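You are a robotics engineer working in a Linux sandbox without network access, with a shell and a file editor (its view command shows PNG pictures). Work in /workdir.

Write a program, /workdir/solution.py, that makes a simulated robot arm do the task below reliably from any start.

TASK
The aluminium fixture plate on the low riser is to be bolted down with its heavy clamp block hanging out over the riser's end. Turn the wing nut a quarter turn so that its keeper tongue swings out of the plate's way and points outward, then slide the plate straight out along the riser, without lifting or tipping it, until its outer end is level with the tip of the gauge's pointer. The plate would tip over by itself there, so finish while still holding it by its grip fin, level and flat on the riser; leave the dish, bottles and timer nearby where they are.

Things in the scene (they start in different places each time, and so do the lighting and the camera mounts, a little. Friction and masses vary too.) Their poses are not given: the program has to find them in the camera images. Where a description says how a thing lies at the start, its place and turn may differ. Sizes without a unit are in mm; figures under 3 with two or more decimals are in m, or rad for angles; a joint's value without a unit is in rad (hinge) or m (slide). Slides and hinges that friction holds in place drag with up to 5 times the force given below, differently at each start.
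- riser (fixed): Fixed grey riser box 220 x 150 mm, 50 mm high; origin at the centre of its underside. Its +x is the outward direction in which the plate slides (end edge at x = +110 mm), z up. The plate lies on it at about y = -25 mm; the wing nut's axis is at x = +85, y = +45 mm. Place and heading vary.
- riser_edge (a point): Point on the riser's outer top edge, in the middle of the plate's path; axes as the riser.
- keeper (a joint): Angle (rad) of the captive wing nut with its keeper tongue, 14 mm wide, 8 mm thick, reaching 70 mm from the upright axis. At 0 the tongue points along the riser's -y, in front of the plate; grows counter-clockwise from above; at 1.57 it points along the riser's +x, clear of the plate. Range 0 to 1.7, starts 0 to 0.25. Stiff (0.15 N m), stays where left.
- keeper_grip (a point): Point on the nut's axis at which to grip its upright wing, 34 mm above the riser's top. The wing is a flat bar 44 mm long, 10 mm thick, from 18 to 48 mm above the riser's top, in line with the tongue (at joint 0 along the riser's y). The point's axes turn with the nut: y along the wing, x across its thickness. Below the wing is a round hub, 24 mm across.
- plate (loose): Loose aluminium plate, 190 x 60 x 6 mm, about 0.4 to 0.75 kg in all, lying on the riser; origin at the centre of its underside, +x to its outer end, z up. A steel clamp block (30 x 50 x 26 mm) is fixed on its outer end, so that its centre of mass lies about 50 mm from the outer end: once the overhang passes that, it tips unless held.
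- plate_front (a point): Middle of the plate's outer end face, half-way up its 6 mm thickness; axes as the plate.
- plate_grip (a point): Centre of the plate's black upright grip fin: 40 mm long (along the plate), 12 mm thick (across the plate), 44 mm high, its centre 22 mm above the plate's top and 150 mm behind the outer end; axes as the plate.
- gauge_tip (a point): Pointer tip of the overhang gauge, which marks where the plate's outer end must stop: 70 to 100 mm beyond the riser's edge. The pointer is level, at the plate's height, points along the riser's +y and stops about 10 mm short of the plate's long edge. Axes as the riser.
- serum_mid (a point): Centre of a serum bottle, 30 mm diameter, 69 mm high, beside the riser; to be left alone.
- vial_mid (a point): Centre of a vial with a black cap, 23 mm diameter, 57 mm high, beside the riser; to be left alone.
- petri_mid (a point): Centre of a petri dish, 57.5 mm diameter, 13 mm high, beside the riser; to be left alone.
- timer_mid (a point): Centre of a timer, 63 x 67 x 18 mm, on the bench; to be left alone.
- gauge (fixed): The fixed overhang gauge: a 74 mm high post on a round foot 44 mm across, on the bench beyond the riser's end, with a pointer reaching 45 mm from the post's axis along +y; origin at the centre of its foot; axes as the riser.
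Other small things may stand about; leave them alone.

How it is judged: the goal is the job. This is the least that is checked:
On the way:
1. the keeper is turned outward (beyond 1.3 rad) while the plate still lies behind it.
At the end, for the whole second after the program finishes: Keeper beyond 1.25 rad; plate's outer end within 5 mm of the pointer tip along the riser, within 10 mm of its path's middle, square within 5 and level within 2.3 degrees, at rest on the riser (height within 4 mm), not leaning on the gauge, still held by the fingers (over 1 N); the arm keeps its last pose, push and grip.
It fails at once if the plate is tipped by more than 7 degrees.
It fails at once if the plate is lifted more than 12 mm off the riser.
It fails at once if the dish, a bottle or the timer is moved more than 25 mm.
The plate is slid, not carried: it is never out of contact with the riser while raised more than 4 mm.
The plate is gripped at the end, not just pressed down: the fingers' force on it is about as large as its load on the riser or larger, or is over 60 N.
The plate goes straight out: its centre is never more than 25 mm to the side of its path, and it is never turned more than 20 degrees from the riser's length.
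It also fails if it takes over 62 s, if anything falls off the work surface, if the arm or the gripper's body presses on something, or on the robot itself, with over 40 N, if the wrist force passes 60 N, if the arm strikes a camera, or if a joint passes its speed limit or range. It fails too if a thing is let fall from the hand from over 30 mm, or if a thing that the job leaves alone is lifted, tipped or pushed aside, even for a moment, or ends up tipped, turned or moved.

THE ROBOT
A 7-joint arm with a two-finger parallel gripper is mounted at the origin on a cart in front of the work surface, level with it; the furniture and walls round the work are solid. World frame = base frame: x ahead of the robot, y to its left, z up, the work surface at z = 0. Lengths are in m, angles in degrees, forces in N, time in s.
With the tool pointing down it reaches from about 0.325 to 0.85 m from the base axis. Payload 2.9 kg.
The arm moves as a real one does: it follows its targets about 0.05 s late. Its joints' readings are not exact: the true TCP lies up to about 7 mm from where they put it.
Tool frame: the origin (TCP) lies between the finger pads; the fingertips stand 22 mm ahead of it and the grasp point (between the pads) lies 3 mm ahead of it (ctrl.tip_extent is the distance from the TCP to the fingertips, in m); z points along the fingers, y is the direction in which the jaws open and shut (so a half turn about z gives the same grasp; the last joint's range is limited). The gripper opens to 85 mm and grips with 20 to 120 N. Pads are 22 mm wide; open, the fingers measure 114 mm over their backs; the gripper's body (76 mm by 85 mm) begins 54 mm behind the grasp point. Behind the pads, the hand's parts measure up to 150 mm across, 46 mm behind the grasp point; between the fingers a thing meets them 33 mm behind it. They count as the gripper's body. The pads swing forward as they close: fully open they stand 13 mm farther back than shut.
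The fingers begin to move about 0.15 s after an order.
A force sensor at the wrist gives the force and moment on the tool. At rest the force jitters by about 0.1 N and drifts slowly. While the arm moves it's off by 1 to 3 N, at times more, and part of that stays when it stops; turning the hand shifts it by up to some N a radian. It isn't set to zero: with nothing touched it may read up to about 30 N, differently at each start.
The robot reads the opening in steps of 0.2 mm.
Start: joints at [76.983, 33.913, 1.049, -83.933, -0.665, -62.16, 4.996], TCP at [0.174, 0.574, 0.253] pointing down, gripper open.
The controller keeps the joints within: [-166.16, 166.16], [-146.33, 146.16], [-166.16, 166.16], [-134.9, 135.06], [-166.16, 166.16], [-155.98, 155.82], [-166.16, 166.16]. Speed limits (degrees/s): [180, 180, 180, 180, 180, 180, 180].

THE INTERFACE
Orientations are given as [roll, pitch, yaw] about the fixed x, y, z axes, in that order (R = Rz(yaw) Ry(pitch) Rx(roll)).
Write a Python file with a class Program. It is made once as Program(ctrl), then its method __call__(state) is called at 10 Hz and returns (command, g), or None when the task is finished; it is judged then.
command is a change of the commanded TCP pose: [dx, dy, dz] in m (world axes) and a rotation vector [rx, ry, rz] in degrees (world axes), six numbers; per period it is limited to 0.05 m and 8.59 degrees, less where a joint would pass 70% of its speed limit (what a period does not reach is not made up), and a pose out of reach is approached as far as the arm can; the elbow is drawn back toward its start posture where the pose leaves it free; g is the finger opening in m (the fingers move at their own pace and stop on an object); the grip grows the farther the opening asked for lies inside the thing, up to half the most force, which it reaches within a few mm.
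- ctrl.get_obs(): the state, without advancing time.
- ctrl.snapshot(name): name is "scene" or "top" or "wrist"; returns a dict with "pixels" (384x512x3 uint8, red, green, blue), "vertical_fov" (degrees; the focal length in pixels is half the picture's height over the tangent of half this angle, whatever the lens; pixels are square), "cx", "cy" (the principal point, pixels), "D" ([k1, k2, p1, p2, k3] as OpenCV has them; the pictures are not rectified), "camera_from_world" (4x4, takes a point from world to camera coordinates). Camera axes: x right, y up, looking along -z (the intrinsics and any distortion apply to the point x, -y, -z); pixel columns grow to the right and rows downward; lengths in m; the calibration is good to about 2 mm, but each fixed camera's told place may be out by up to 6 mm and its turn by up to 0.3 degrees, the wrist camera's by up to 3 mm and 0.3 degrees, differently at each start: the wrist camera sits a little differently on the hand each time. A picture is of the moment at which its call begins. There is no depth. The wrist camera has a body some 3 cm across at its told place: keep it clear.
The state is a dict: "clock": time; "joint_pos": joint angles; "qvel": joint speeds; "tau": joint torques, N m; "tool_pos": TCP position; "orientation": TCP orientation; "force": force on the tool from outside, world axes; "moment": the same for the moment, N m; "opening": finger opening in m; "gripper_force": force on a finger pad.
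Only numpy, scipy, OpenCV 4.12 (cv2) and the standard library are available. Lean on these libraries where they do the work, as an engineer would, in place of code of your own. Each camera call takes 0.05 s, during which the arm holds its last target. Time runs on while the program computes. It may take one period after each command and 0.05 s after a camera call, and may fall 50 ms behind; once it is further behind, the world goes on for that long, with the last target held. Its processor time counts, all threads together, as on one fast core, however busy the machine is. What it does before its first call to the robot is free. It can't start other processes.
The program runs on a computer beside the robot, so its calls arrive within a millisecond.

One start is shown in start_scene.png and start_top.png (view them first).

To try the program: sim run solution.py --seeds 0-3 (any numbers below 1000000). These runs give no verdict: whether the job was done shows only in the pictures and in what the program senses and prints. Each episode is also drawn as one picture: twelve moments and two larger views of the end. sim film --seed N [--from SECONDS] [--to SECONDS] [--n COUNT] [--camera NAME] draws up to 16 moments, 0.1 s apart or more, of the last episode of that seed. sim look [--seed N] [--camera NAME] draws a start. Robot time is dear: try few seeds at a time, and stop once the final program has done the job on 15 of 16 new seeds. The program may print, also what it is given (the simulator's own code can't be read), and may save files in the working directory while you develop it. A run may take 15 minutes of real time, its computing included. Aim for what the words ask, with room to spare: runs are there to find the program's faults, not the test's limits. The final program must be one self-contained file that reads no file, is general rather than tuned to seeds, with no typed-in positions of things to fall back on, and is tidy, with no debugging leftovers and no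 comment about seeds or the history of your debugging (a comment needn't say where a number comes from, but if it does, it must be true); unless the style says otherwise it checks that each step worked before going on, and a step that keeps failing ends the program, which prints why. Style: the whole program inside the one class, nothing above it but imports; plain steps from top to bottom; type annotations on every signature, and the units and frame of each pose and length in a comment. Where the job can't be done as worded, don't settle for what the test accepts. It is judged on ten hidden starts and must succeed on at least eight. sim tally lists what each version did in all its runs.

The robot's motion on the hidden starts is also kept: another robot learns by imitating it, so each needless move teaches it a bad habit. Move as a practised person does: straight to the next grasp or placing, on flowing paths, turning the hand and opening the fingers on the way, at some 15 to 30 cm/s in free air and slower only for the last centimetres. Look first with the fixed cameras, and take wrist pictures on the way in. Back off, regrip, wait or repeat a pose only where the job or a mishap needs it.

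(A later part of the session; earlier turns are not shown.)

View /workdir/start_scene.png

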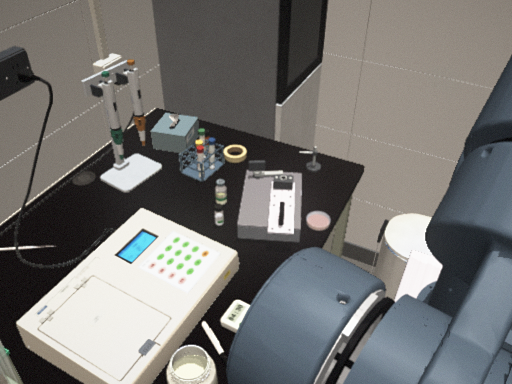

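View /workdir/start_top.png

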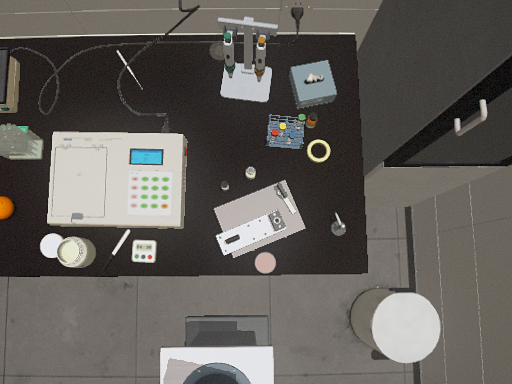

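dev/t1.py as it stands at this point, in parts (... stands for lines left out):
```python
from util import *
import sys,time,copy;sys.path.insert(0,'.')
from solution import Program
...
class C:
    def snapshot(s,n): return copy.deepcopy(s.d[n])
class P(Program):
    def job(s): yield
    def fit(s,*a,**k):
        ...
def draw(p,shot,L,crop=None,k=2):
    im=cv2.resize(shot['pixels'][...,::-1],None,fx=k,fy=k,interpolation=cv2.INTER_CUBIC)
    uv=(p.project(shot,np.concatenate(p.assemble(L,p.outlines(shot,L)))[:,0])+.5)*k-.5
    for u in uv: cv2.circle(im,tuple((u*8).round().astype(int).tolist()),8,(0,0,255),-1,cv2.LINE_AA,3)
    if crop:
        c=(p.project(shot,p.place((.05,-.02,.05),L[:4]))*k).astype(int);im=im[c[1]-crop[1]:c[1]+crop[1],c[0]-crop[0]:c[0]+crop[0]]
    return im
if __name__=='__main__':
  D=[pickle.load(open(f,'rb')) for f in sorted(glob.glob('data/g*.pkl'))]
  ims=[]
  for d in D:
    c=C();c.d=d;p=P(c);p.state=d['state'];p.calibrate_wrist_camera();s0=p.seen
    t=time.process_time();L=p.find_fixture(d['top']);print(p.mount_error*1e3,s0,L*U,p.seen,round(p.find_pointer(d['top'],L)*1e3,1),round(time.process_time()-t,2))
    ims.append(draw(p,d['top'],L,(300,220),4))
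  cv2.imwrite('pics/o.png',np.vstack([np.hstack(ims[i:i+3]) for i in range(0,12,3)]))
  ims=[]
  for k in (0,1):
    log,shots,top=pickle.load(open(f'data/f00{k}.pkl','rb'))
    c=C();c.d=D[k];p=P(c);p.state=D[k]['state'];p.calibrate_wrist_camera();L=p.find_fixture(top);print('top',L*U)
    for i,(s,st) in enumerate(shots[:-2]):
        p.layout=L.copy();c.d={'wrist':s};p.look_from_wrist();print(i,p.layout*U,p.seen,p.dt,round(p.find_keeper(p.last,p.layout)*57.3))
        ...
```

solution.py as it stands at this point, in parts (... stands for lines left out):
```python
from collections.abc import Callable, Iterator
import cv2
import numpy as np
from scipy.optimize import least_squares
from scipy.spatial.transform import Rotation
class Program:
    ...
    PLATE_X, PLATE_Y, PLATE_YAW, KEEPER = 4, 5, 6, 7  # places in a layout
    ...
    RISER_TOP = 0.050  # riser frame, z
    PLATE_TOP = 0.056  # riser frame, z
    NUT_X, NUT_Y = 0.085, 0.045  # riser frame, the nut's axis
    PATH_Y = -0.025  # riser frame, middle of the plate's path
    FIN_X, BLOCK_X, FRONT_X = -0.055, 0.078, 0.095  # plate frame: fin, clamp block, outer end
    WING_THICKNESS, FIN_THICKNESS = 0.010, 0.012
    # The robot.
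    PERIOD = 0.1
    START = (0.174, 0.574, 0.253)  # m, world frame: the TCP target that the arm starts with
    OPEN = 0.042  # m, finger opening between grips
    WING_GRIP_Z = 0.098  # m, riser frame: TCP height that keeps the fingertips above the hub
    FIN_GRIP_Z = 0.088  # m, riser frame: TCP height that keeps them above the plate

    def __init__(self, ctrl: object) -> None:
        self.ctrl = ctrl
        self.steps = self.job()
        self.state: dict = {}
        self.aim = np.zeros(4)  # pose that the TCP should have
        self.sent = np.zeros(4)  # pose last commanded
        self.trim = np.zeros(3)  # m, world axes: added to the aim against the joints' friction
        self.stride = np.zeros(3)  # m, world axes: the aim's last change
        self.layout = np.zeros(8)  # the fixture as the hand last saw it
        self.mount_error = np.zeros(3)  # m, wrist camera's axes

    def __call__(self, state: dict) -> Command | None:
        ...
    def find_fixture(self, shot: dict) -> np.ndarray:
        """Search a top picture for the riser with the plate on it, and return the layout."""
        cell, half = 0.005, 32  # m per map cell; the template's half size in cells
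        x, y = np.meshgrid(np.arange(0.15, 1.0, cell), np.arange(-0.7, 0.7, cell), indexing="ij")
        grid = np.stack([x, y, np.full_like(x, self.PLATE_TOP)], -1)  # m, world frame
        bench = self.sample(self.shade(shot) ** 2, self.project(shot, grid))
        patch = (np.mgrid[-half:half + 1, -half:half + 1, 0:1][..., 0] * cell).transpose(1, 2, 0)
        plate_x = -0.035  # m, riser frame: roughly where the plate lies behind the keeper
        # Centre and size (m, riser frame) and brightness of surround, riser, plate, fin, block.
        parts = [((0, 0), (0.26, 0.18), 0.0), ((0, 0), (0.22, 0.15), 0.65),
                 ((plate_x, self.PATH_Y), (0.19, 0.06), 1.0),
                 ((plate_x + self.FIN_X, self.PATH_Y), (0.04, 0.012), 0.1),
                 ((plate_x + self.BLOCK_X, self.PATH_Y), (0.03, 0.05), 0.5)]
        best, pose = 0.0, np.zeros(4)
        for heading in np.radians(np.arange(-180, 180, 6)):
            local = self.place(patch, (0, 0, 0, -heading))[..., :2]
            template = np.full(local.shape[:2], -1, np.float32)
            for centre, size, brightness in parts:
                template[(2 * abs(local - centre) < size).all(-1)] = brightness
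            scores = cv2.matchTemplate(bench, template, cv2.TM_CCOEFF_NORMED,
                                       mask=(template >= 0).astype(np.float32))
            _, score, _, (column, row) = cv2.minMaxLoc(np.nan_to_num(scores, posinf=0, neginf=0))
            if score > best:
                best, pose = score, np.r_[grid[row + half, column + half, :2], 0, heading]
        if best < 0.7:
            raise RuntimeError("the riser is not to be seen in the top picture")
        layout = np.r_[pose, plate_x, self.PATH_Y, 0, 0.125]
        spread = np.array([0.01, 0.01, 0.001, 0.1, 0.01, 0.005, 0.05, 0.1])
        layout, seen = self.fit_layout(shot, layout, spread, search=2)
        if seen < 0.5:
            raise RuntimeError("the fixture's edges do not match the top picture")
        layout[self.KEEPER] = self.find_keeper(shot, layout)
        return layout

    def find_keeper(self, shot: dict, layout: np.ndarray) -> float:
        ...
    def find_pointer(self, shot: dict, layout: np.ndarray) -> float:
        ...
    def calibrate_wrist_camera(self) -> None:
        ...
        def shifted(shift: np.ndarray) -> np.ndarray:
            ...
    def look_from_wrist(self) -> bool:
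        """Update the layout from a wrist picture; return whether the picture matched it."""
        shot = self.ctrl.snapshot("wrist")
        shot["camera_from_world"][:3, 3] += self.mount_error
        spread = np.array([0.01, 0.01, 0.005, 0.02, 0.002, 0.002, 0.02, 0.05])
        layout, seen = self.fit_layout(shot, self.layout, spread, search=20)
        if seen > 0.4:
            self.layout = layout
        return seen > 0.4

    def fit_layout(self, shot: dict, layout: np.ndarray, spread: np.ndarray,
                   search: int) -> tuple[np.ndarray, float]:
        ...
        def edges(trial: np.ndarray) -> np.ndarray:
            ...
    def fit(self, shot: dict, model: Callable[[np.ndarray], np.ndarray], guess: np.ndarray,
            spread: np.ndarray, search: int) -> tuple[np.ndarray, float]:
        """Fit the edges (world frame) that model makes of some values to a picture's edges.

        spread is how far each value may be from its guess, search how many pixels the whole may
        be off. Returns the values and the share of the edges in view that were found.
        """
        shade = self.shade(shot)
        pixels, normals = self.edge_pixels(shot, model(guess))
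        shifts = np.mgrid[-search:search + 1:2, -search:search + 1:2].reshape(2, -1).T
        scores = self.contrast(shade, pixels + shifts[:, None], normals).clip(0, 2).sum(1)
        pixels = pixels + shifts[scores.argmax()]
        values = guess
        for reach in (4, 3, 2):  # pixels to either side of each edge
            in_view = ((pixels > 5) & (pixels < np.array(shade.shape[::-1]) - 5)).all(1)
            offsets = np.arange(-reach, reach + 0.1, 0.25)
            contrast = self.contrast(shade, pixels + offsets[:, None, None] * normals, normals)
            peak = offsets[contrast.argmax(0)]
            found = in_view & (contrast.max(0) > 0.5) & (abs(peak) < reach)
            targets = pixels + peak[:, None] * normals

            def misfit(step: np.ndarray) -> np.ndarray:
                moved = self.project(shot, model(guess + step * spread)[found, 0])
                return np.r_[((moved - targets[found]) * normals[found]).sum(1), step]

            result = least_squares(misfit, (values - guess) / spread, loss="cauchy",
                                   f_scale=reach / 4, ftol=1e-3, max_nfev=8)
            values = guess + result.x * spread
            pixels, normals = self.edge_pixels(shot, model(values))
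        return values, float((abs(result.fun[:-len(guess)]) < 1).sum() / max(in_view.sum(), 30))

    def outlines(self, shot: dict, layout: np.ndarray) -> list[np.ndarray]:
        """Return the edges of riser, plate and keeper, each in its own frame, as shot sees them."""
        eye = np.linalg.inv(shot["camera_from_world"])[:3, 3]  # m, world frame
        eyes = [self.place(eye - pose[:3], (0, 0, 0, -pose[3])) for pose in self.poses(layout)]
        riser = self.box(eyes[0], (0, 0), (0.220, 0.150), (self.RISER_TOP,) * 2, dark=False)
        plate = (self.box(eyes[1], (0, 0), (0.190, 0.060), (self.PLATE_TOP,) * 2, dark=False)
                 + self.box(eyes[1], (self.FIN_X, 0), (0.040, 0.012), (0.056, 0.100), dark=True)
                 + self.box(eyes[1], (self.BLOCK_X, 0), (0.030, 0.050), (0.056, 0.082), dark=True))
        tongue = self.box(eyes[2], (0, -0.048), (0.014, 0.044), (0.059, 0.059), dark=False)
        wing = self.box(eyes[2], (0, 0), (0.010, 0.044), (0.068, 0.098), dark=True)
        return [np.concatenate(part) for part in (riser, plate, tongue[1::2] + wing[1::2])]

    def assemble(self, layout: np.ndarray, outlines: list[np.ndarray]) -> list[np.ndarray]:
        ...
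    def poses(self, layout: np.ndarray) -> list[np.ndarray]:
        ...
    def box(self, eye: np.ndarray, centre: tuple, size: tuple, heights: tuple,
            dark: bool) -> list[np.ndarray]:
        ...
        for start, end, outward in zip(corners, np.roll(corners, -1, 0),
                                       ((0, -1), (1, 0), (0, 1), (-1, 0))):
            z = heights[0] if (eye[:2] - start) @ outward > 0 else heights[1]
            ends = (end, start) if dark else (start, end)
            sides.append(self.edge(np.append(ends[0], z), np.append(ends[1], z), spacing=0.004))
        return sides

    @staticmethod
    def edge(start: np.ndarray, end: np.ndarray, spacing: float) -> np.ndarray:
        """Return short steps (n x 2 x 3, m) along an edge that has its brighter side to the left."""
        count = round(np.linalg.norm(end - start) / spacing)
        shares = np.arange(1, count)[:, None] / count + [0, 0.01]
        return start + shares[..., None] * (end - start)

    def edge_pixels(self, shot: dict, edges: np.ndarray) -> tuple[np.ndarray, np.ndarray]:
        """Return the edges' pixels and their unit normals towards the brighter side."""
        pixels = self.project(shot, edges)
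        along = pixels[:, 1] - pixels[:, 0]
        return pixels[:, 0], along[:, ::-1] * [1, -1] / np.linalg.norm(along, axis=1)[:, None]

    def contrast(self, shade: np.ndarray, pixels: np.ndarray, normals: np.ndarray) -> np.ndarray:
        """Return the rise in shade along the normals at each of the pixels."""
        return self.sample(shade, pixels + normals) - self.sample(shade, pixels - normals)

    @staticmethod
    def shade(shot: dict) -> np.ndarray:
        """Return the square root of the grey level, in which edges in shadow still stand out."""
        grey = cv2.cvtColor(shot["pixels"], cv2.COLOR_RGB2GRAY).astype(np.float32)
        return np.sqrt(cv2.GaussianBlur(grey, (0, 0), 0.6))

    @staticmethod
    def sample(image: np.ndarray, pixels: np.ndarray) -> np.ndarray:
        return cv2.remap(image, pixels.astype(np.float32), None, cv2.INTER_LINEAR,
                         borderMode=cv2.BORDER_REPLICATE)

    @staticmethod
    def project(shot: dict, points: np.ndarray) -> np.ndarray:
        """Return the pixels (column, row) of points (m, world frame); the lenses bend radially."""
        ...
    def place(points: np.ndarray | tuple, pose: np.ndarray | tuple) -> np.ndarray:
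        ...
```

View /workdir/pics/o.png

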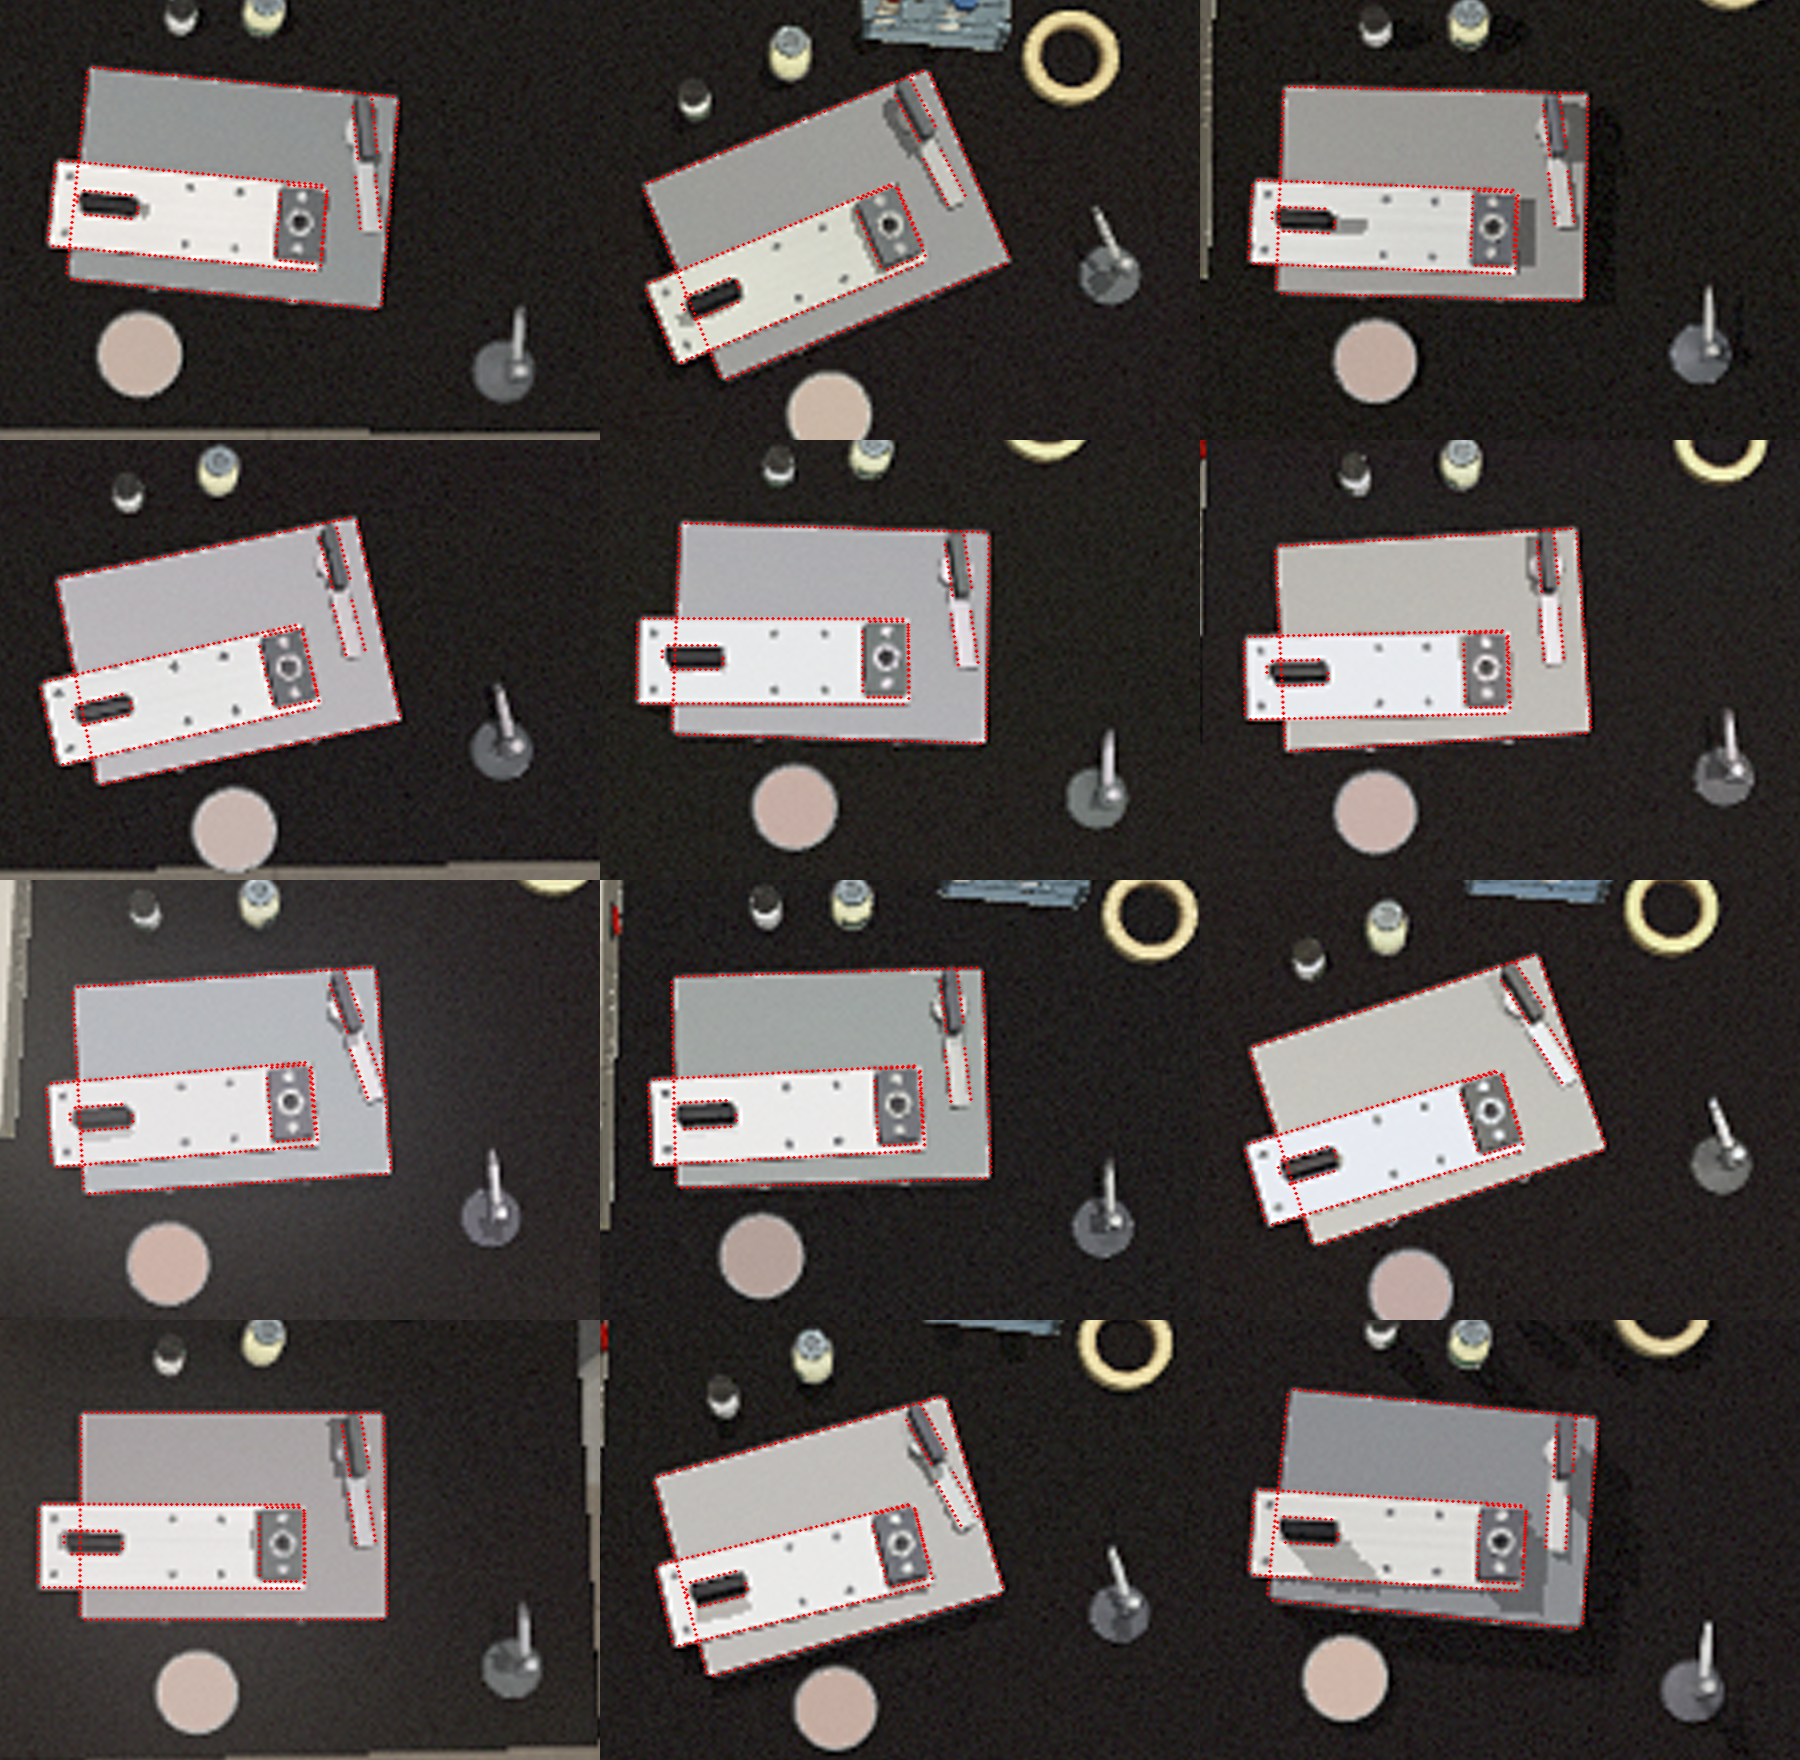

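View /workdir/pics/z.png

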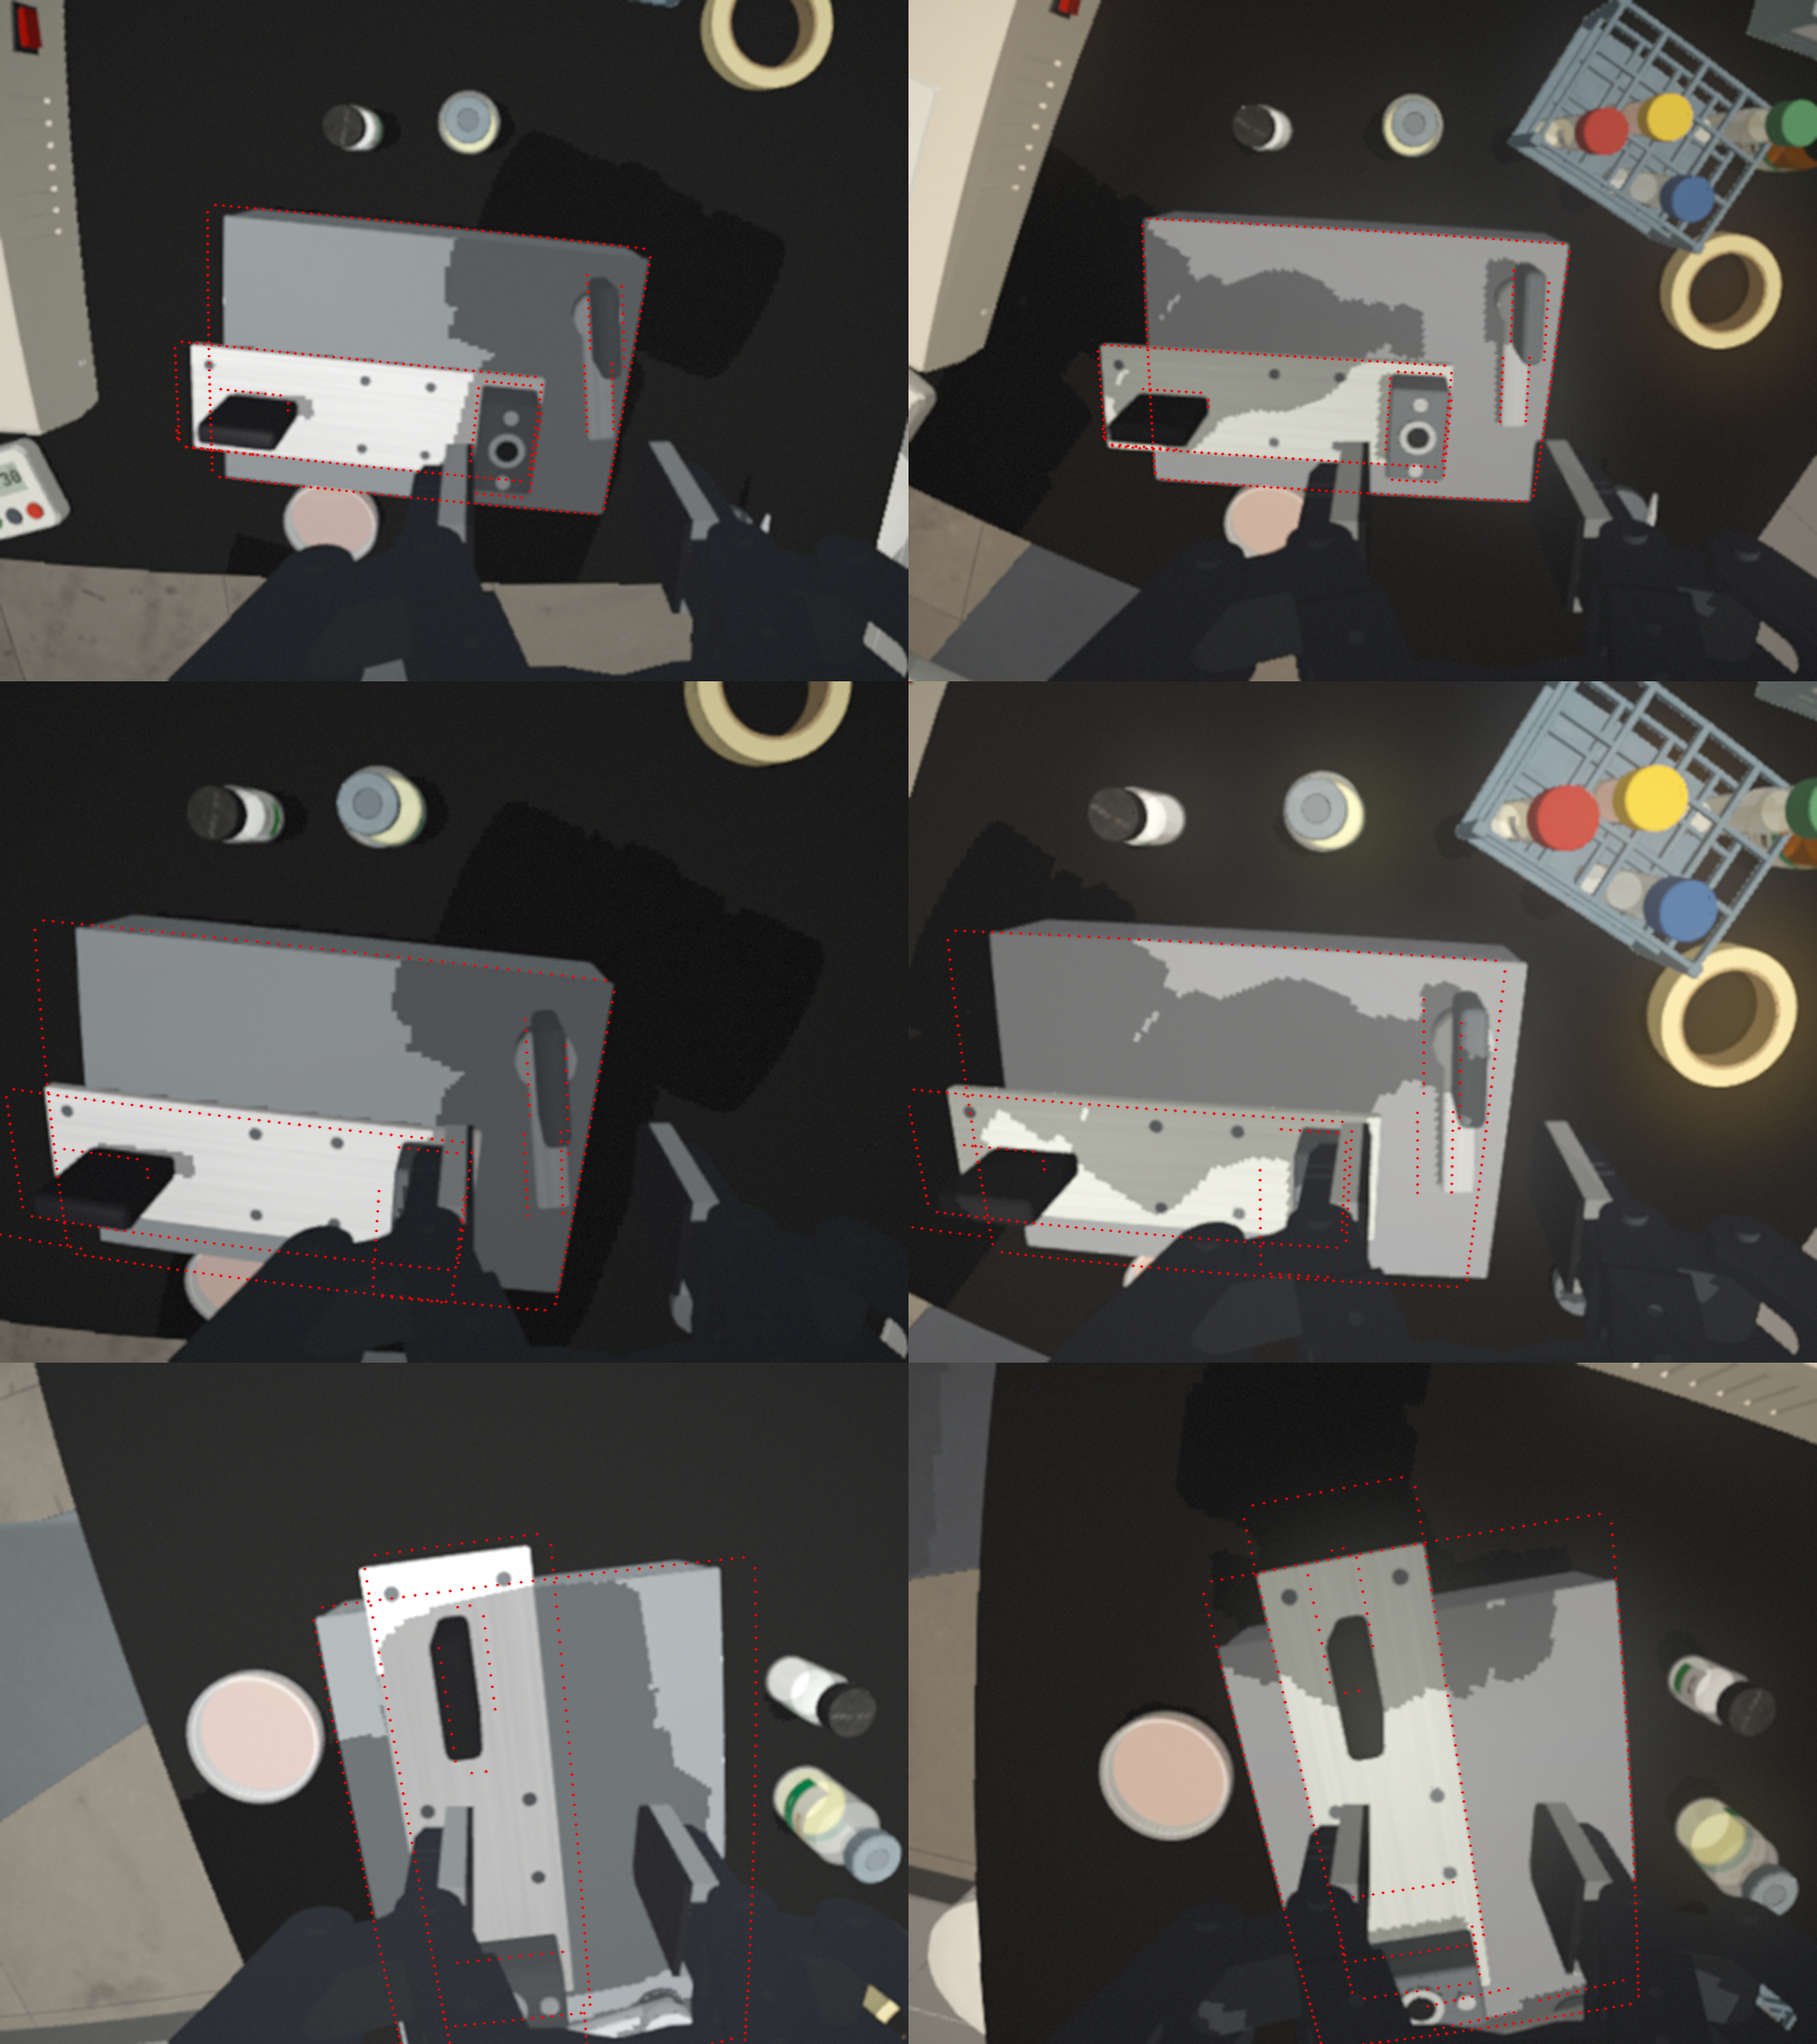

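```bash
cd /workdir; python3 - <<'E'
s=open('solution.py').read()
s=s.replace("spread = np.array([0.01, 0.01, 0.001, 0.1,","spread = np.array([0.01, 0.01, 1e-6, 0.1,")
s=s.replace('''        scores = self.contrast(shade, pixels + shifts[:, None], normals).clip(0, 2).sum(1)
''','''        in_view = self.in_view(shot, pixels)
        contrast = self.contrast(shade, pixels[in_view] + shifts[:, None], normals[in_view])
        scores = contrast.clip(0, 2).sum(1)
''')
s=s.replace('''            in_view = ((pixels > 5) & (pixels < np.array(shade.shape[::-1]) - 5)).all(1)
''','''            in_view = self.in_view(shot, pixels)
''')
s=s.replace('''            contrast = self.contrast(shade, pixels + offsets[:, None, None] * normals, normals)
            peak = offsets[contrast.argmax(0)]
            found = in_view & (contrast.max(0) > 0.5) & (abs(peak) < reach)
''','''            rise = self.contrast(shade ** 2, pixels + offsets[:, None, None] * normals, normals)
            peak = offsets[rise.argmax(0)]
            found = in_view & (rise.max(0) > 8) & (abs(peak) < reach)
''')
s=s.replace('''    def contrast(self''','''    @staticmethod
    def in_view(shot: dict, pixels: np.ndarray) -> np.ndarray:
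        """Return which pixels lie inside the picture and outside the shot's hidden boxes."""
        free = ((pixels > 5) & (pixels < np.array(shot["pixels"].shape[1::-1]) - 5)).all(1)
        for low, high in shot.get("hidden", ()):
            free &= ~((pixels > low) & (pixels < high)).all(1)
        return free

    def contrast(self''')
s=s.replace('''+= self.mount_error
''','''+= self.mount_error
        shot["hidden"] = self.FINGER_BOXES
''')
s=s.replace('''
    def __init__''','''    # Corners (column, row) of the parts of the wrist picture that the half-open fingers hide.
    FINGER_BOXES = (((215, 235), (280, 384)), ((150, 295), (305, 384)), ((80, 330), (512, 384)),
                    ((355, 235), (420, 384)), ((355, 285), (512, 384)))

    def __init__''',1)
open('solution.py','w').write(s)
t=open('dev/t1.py').read()
t=t.replace("p.layout=L.copy();c.d","c.d").replace("print('top',L*U)","print('top',L*U);p.layout=L")
open('dev/t1.py','w').write(t)
E
python3 dev/t1.py
```

View /workdir/pics/z.png

```text
[ 0.8 -1.1  0. ] 0.96 [ 525.  -119.7    0.   -95.5  -31.2  -23.7    0.1   11.5] 0.89 208.5 0.47
[-2.1 -0.7 -0.1] 1.0 [ 581.2 -112.     0.   -68.6  -40.   -22.6   -0.     4.6] 0.89 180.7 0.47
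[ 0.2 -1.8 -0.9] 1.0 [544.7 -72.6   0.  -93.3 -34.8 -26.4  -0.9   9.2] 0.87 200.0 0.5
[-0.   0.4  1. ] 1.0 [ 506.1 -126.2    0.   -78.8  -40.3  -24.7    0.8    3.4] 0.9 183.8 0.47
[-0.1  1.8 -2.3] 1.0 [ 542.9 -136.2   -0.   -93.9  -40.1  -22.5    1.8   10.3] 0.89 196.6 0.47
[ 0.5  2.7 -0.7] 1.0 [555.2 -82.6  -0.  -87.7 -40.6 -24.9  -1.9   2.3] 0.89 209.9 0.48
[ 0.8 -0.1  1.8] 1.0 [528.3 -68.1   0.  -84.8 -36.4 -23.6   1.   16. ] 0.87 183.9 0.48
[-0.9  0.3  0.6] 1.0 [590.8 -66.4   0.  -89.1 -32.1 -27.1   1.4   5.7] 0.89 194.2 0.47
[-1.3 -0.6  0.6] 1.0 [ 566.1 -117.     0.   -73.2  -40.7  -25.1   -1.7   13.8] 0.9 194.7 0.45
[-2.  -0.7 -2.2] 1.0 [ 524.3 -163.7    0.   -91.7  -44.4  -23.    -0.1    9.2] 0.89 209.4 0.45
[1.  0.3 0.6] 0.98 [565.1 -79.7   0.  -73.5 -31.4 -22.2  -2.3  12.6] 0.89 193.3 0.46
[ 0.6 -1.7 -1.3] 1.0 [ 548.6 -134.5    0.   -94.9  -30.8  -26.7    1.8    2.3] 0.89 198.6 0.48
top [ 525.  -119.7    0.   -95.5  -31.2  -23.7    0.1   11.5]
0 [ 519.  -124.8   -1.6  -95.3  -32.2  -24.1    0.1   12.1] 0.79 0.022 11
1 [ 518.5 -124.8   -1.8  -95.4  -31.4  -23.9    0.2   11.4] 0.77 0.021 11
2 [ 518.2 -124.4   -2.3  -95.4  -30.8  -23.9    0.4    9.7] 0.78 0.022 11
3 [ 520.5 -124.4   -3.6  -95.1  -31.4  -26.7    0.3   10.5] 0.64 0.025 11
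4 [ 522.8 -124.1   -3.8  -95.2  -31.4  -29.3    0.3   10.3] 0.65 0.018 10
5 [ 524.1 -124.    -3.7  -95.2  -30.7  -30.6    0.1   10. ] 0.61 0.02 10
6 [ 524.5 -124.    -4.2  -95.2  -31.1  -31.3    0.    10. ] 0.62 0.018 9
7 [ 525.  -124.    -4.3  -95.2  -31.3  -31.8    0.1    9.9] 0.62 0.017 9
8 [ 525.3 -123.9   -4.3  -95.2  -31.1  -32.2    0.1    9.7] 0.6 0.017 9
9 [ 525.4 -123.8   -4.5  -95.2  -31.3  -32.3    0.     9.8] 0.62 0.015 9
10 [ 523.  -123.8   -4.7  -95.   -31.4  -29.7   -0.1   10.7] 0.46 0.018 14
11 [ 518.1 -123.3   -4.2  -95.2  -31.   -27.5    0.1    9.9] 0.51 0.024 11
12 [ 518.1 -123.6   -4.2  -95.3  -31.2  -27.3    0.2    9.5] 0.51 0.018 11
13 [ 518.  -125.1   -4.3  -95.3  -32.2  -24.1    0.3   12.3] 0.78 0.023 10
14 [ 518.2 -123.7   -4.3  -95.3  -30.7  -24.1    0.2   12.4] 0.85 0.018 14
15 [ 519.1 -119.7   -4.4  -95.1  -30.1  -24.1    0.2   12.4] 0.72 0.02 40
16 [ 518.7 -124.4   -3.9  -95.2  -32.1  -24.     0.2   12.4] 0.78 0.018 91
17 [ 518.9 -124.7   -4.4  -95.   -32.3  -24.     0.2   12.4] 0.75 0.015 93
18 [ 517.9 -125.1   -5.   -95.2  -31.6  -24.     0.1   11.7] 0.8 0.021 11
top [ 581.2 -112.     0.   -68.6  -40.   -22.6   -0.     4.6]
0 [ 583.5 -124.3   -0.7  -68.6  -39.8  -22.9    0.1    4.6] 0.81 0.022 5
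1 [ 583.2 -124.8   -2.5  -68.7  -39.8  -23.2   -0.     4.3] 0.8 0.019 5
2 [ 583.  -124.4   -2.8  -68.7  -39.6  -23.1    0.1    4.3] 0.75 0.019 5
3 [ 582.3 -124.    -4.   -68.7  -39.8  -22.6   -0.2    4.8] 0.75 0.019 5
4 [ 582.2 -123.8   -4.5  -68.6  -40.4  -22.4   -0.2    4.4] 0.73 0.018 5
5 [ 582.3 -123.5   -4.4  -68.6  -39.5  -22.4   -0.2    4.5] 0.76 0.019 5
6 [ 582.2 -123.2   -4.7  -68.5  -39.6  -22.2   -0.1    4.5] 0.72 0.017 5
7 [ 582.2 -123.2   -4.9  -68.5  -39.6  -22.3   -0.1    4.8] 0.67 0.017 5
8 [ 582.1 -123.1   -5.2  -68.5  -40.   -22.7    0.2    4.6] 0.7 0.018 5
9 [ 582.2 -122.9   -5.2  -68.5  -40.1  -22.8    0.2    4.8] 0.7 0.018 5
10 [ 582.8 -123.3   -4.7  -68.5  -40.9  -22.5    0.1    3.5] 0.69 0.021 3
11 [ 583.5 -123.5   -5.5  -68.6  -41.5  -22.8    0.2    3.9] 0.78 0.018 3
12 [ 583.5 -123.5   -5.5  -68.6  -41.3  -22.8    0.2    3.9] 0.8 0.016 3
13 [ 583.8 -124.3   -5.3  -68.6  -41.2  -22.8    0.2    4.8] 0.73 0.017 2
14 [ 583.2 -123.2   -5.1  -68.6  -39.4  -22.8    0.3    5. ] 0.87 0.018 5
15 [ 583.4 -123.5   -5.   -68.5  -39.9  -22.8    0.2    5. ] 0.8 0.015 72
16 [ 583.8 -123.7   -4.9  -68.4  -40.6  -23.     0.1    5. ] 0.88 0.015 92
17 [ 584.  -124.1   -5.1  -68.3  -41.   -23.    -0.     5. ] 0.86 0.015 85
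18 [ 583.7 -124.9   -5.9  -68.4  -41.1  -22.7    0.2    3.6] 0.78 0.023 3
```

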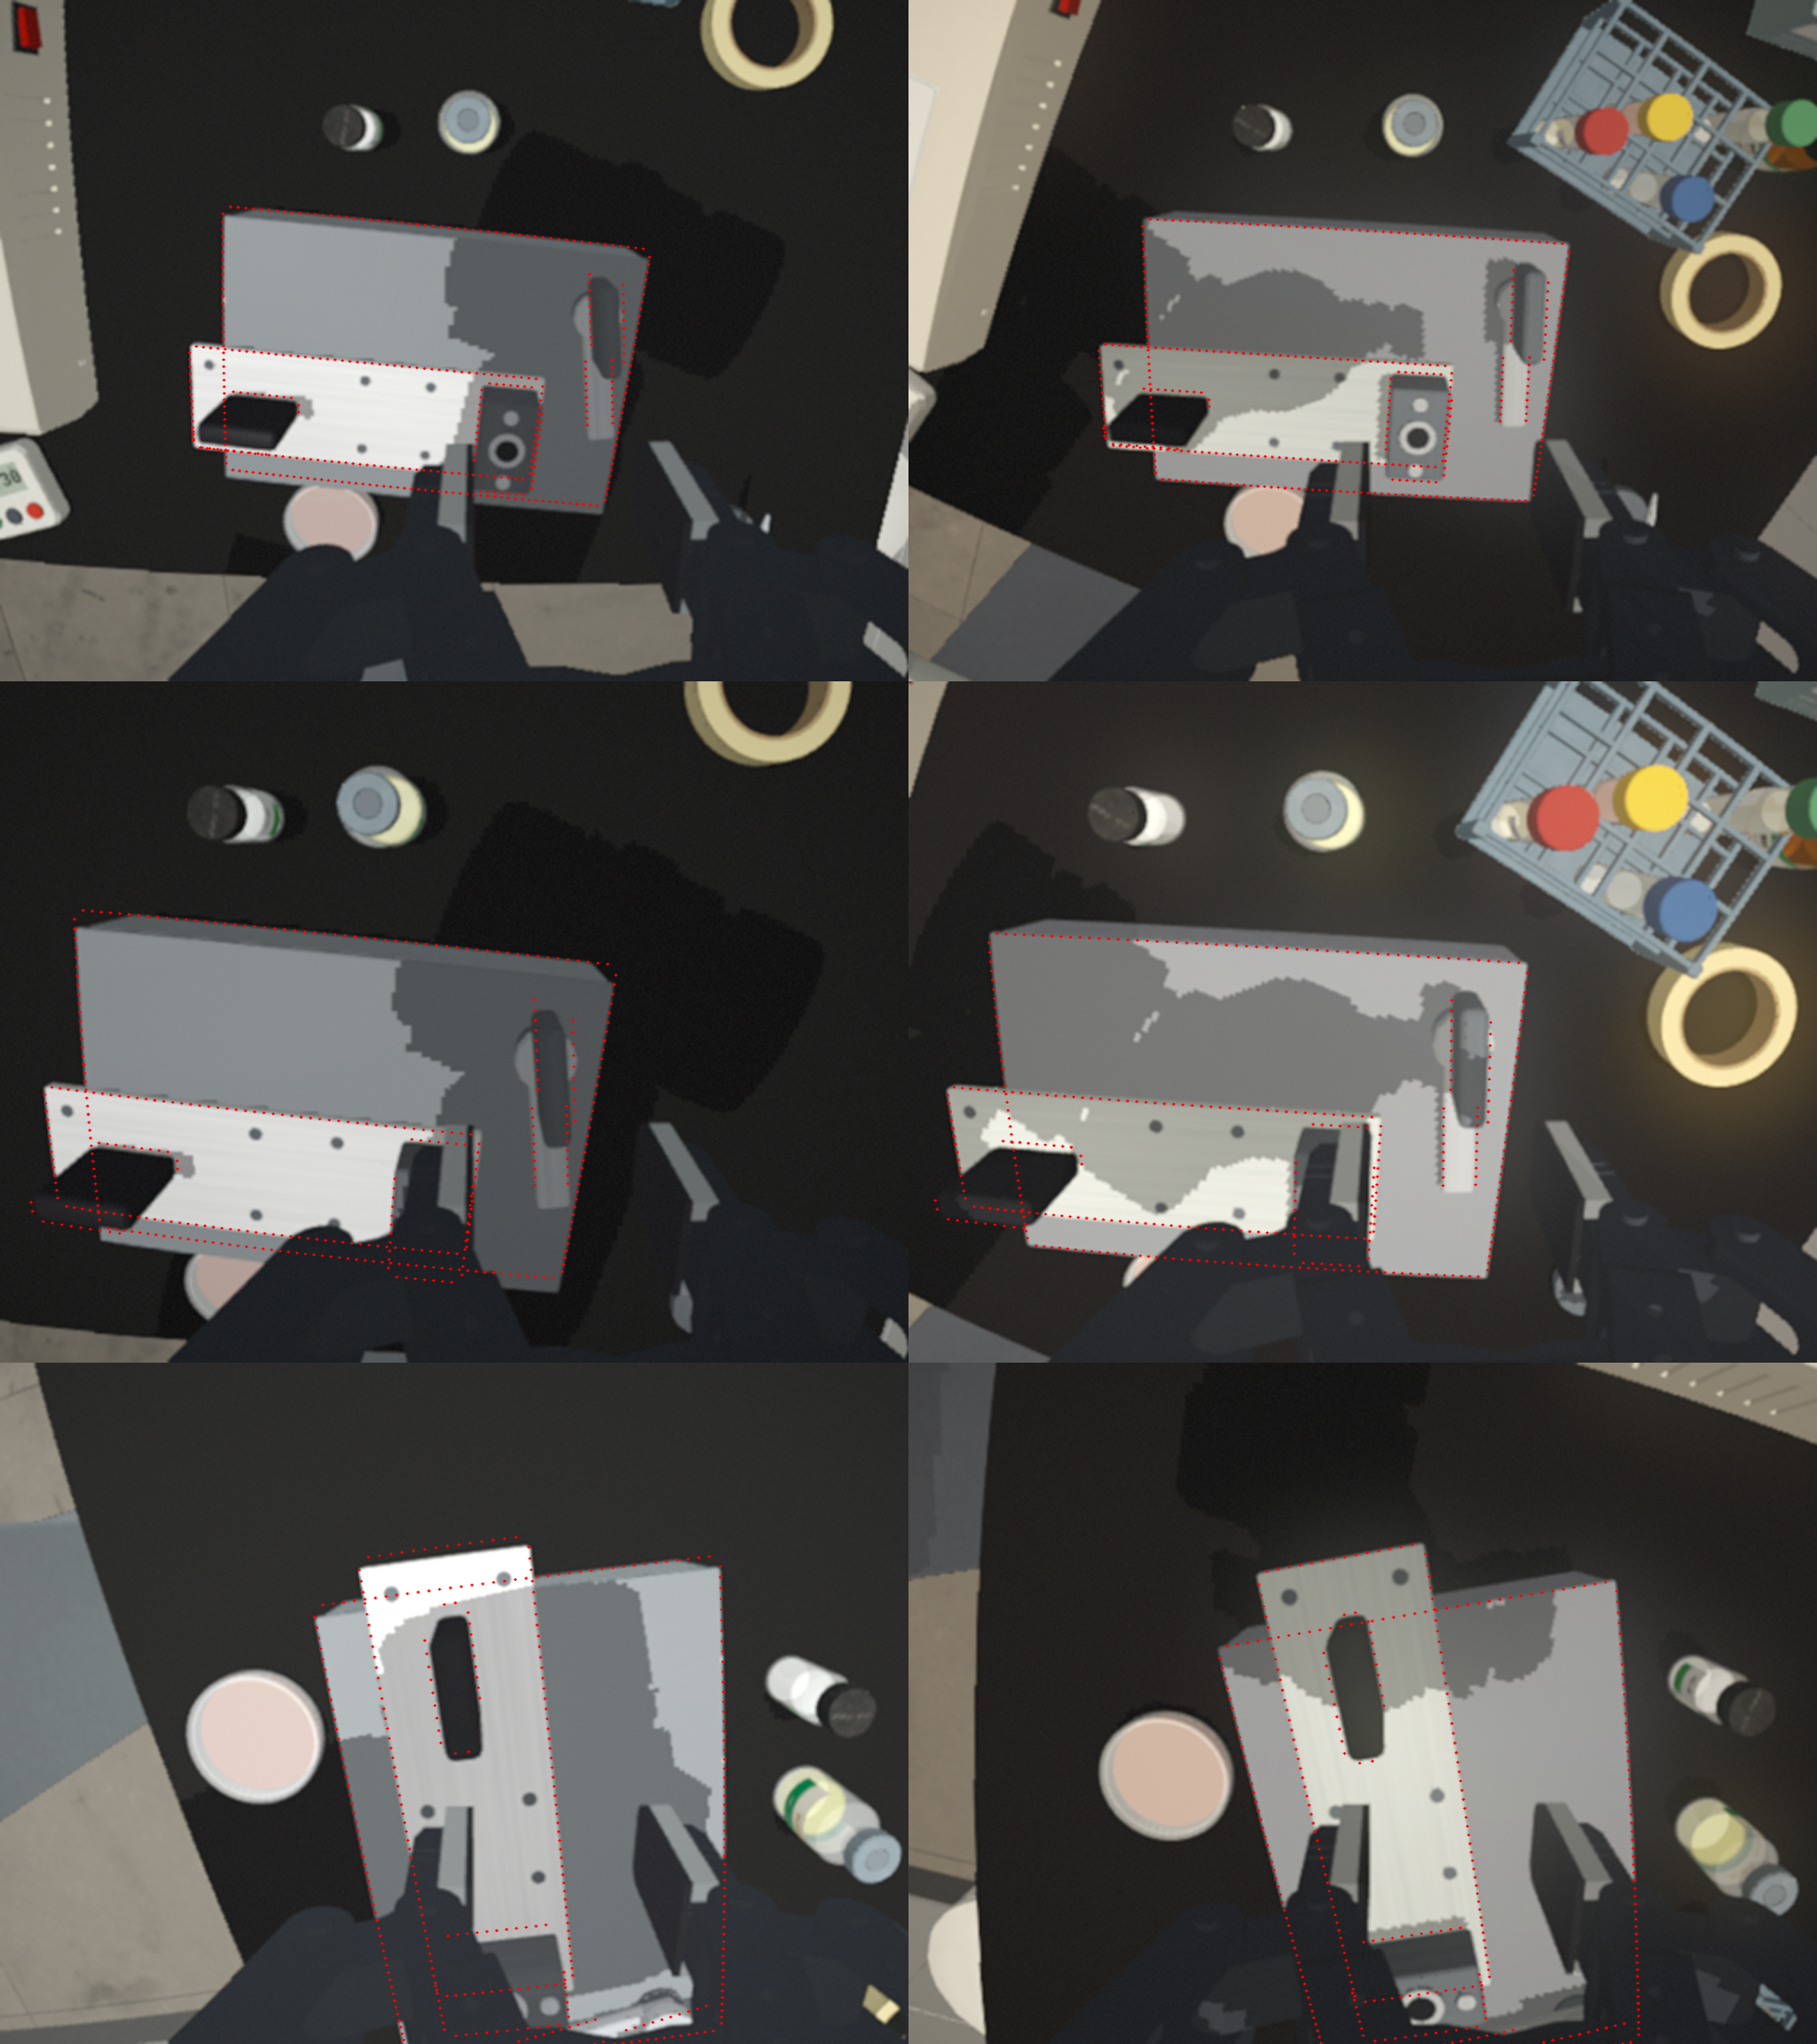

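```bash
cd /workdir; python3 - <<'E'
s=open('solution.py').read()
s=s.replace('''        riser = self.box(eyes[0], (0, 0), (0.220, 0.150), (self.RISER_TOP,) * 2, dark=False)
''','''        riser = (self.box(eyes[0], (0, 0), (0.220, 0.150), (self.RISER_TOP,) * 2, dark=False)
                 + self.box(eyes[0], (0, 0), (0.220, 0.150), (0, self.RISER_TOP), dark=False))
''')
s=s.replace('''                return np.r_[((moved - targets[found]) * normals[found]).sum(1), step]

            result = least_squares(misfit, (values - guess) / spread, loss="cauchy",
                                   f_scale=reach / 4, ftol=1e-3, max_nfev=8)
''','''                across = ((moved - targets[found]) * normals[found]).sum(1)  # pixels
                return np.r_[np.arctan(across / (reach / 2)), step]  # stray edges count little

            result = least_squares(misfit, (values - guess) / spread, ftol=1e-3, max_nfev=8)
''')
s=s.replace("(abs(result.fun[:-len(guess)]) < 1)","(abs(result.fun[:-len(guess)]) < 0.8)")
s=s.replace("[0.01, 0.01, 0.005, 0.02, 0.002, 0.002, 0.02, 0.05]","[0.01, 0.01, 0.005, 0.02, 0.0005, 0.0005, 0.01, 0.03]")
open('solution.py','w').write(s)
E
python3 dev/t1.py
```

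```text
[ 0.8 -1.1  0. ] 1.0 [ 525.7 -119.7    0.   -95.4  -31.   -24.3    0.1   11.5] 0.91 208.5 0.48
[-2.1 -0.7 -0.1] 1.0 [ 581.8 -111.7   -0.   -68.6  -40.1  -23.3    0.     4.6] 0.86 180.7 0.48
[ 0.2 -1.8 -0.9] 1.0 [545.6 -72.7   0.  -93.2 -34.8 -27.3  -1.    9.2] 0.89 199.9 0.5
[-0.   0.4  1.1] 1.0 [ 506.4 -126.1    0.   -78.9  -40.3  -25.     0.9    3.4] 0.91 183.8 0.49
[-0.1  1.7 -2.3] 1.0 [ 543.5 -136.2   -0.   -93.9  -40.2  -23.1    1.9   10.3] 0.9 196.7 0.48
[ 0.5  2.6 -0.7] 1.0 [555.9 -82.7  -0.  -87.7 -40.7 -25.6  -2.    2.3] 0.84 209.8 0.48
[ 0.8 -0.1  1.8] 1.0 [529.1 -68.1  -0.  -84.8 -36.4 -24.4   0.8  16. ] 0.89 183.9 0.49
[-0.9  0.3  0.6] 1.0 [591.7 -66.4  -0.  -89.1 -31.9 -28.    1.4   4.6] 0.86 194.2 0.5
[-1.3 -0.6  0.6] 1.0 [ 566.8 -116.7    0.   -73.2  -40.6  -25.8   -1.8   13.8] 0.86 194.7 0.49
[-2.  -0.7 -2.1] 1.0 [ 525.  -163.8    0.   -91.6  -44.8  -23.6   -0.4    8. ] 0.9 209.2 0.5
[1.  0.3 0.6] 1.0 [565.9 -79.4   0.  -73.5 -31.3 -23.   -2.2  12.6] 0.85 193.4 0.5
[ 0.6 -1.7 -1.5] 1.0 [ 549.5 -134.5    0.   -94.8  -30.7  -27.5    1.8    1.1] 0.88 198.6 0.5
top [ 525.7 -119.7    0.   -95.4  -31.   -24.3    0.1   11.5]
0 [ 519.  -125.3   -1.8  -95.3  -31.4  -24.1    0.1   11.9] 0.76 0.025 11
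1 [ 518.5 -125.1   -2.2  -95.3  -31.5  -24.     0.1   11.4] 0.78 0.026 11
2 [ 518.1 -124.3   -2.7  -95.4  -30.9  -23.9    0.4   10. ] 0.79 0.028 11
3 [ 517.5 -123.9   -3.6  -95.3  -31.2  -23.7    0.5   11.3] 0.7 0.025 13
4 [ 517.2 -123.6   -3.8  -95.3  -31.3  -23.7    0.4   11.5] 0.74 0.025 11
5 [ 517.  -123.4   -4.   -95.4  -30.9  -23.6    0.3   11.7] 0.74 0.021 11
6 [ 516.7 -123.3   -4.1  -95.4  -30.9  -23.5    0.2   11.7] 0.72 0.02 11
7 [ 516.6 -123.1   -4.2  -95.4  -31.   -23.4    0.2   11.8] 0.68 0.02 11
8 [ 516.5 -123.1   -4.3  -95.3  -31.   -23.3    0.2   11.8] 0.7 0.02 11
9 [ 516.5 -123.    -4.3  -95.4  -31.   -23.3    0.3   11.8] 0.69 0.02 11
10 [ 517.1 -123.1   -4.6  -95.3  -31.2  -23.8    0.2   12.4] 0.67 0.021 18
11 [ 518.1 -123.3   -4.3  -95.2  -31.1  -24.     0.2   10.1] 0.8 0.024 11
12 [ 518.1 -123.5   -4.3  -95.3  -31.3  -24.1    0.3    9.7] 0.8 0.021 11
13 [ 518.  -124.7   -4.4  -95.3  -31.7  -24.1    0.4   10.4] 0.83 0.022 10
14 [ 518.2 -123.7   -4.4  -95.3  -30.8  -24.1    0.2   10.4] 0.85 0.021 14
15 [ 518.5 -124.4   -4.4  -95.2  -31.4  -24.     0.3   10.4] 0.76 0.019 6
16 [ 518.6 -124.7   -4.2  -95.3  -32.2  -24.     0.3   10.4] 0.7 0.018 91
17 [ 518.9 -125.1   -4.4  -95.   -32.7  -24.     0.2   10.4] 0.69 0.018 93
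18 [ 517.8 -125.8   -5.   -95.2  -32.4  -24.     0.2   11. ] 0.82 0.025 11
top [ 581.8 -111.7   -0.   -68.6  -40.1  -23.3    0.     4.6]
0 [ 583.7 -124.8   -1.2  -68.6  -40.   -23.     0.1    4.6] 0.75 0.022 5
1 [ 583.1 -125.4   -3.3  -68.6  -40.2  -23.1   -0.     4.3] 0.8 0.022 5
2 [ 582.9 -124.4   -3.   -68.7  -39.7  -23.     0.     4.2] 0.66 0.023 5
3 [ 581.9 -124.2   -4.3  -68.7  -39.8  -22.4   -0.1    4.8] 0.8 0.024 5
4 [ 581.7 -123.9   -4.9  -68.7  -40.1  -22.1   -0.2    4.6] 0.76 0.024 5
5 [ 581.7 -123.7   -4.8  -68.6  -39.9  -22.    -0.3    4.7] 0.77 0.022 5
6 [ 581.6 -123.5   -5.1  -68.5  -39.9  -21.8   -0.1    4.4] 0.77 0.02 5
7 [ 581.6 -123.4   -5.2  -68.4  -39.9  -21.8   -0.2    4.6] 0.65 0.02 5
8 [ 581.6 -123.3   -5.4  -68.4  -40.2  -22.     0.     4.4] 0.65 0.023 5
9 [ 581.7 -123.2   -5.4  -68.4  -40.3  -22.3    0.1    4.5] 0.64 0.023 5
10 [ 582.3 -123.3   -5.3  -68.5  -40.5  -22.3    0.1    3.9] 0.74 0.024 16
11 [ 583.5 -123.2   -5.4  -68.6  -40.9  -22.7    0.2    4.1] 0.84 0.022 3
12 [ 583.5 -123.3   -5.3  -68.6  -41.   -22.7    0.2    4.1] 0.83 0.023 3
13 [ 583.4 -123.4   -5.2  -68.6  -40.4  -22.8    0.3    3.8] 0.79 0.02 3
14 [ 583.2 -123.2   -5.1  -68.6  -39.6  -22.8    0.2    4.6] 0.87 0.02 5
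15 [ 583.4 -123.7   -5.   -68.6  -40.   -22.8    0.2    4.6] 0.8 0.019 71
16 [ 583.7 -123.7   -4.9  -68.5  -40.6  -23.     0.1    4.6] 0.74 0.02 92
17 [ 584.  -124.2   -5.1  -68.4  -41.   -23.     0.1    4.6] 0.72 0.018 85
18 [ 583.6 -124.5   -5.8  -68.5  -40.8  -22.7    0.2    3.9] 0.82 0.024 3
```

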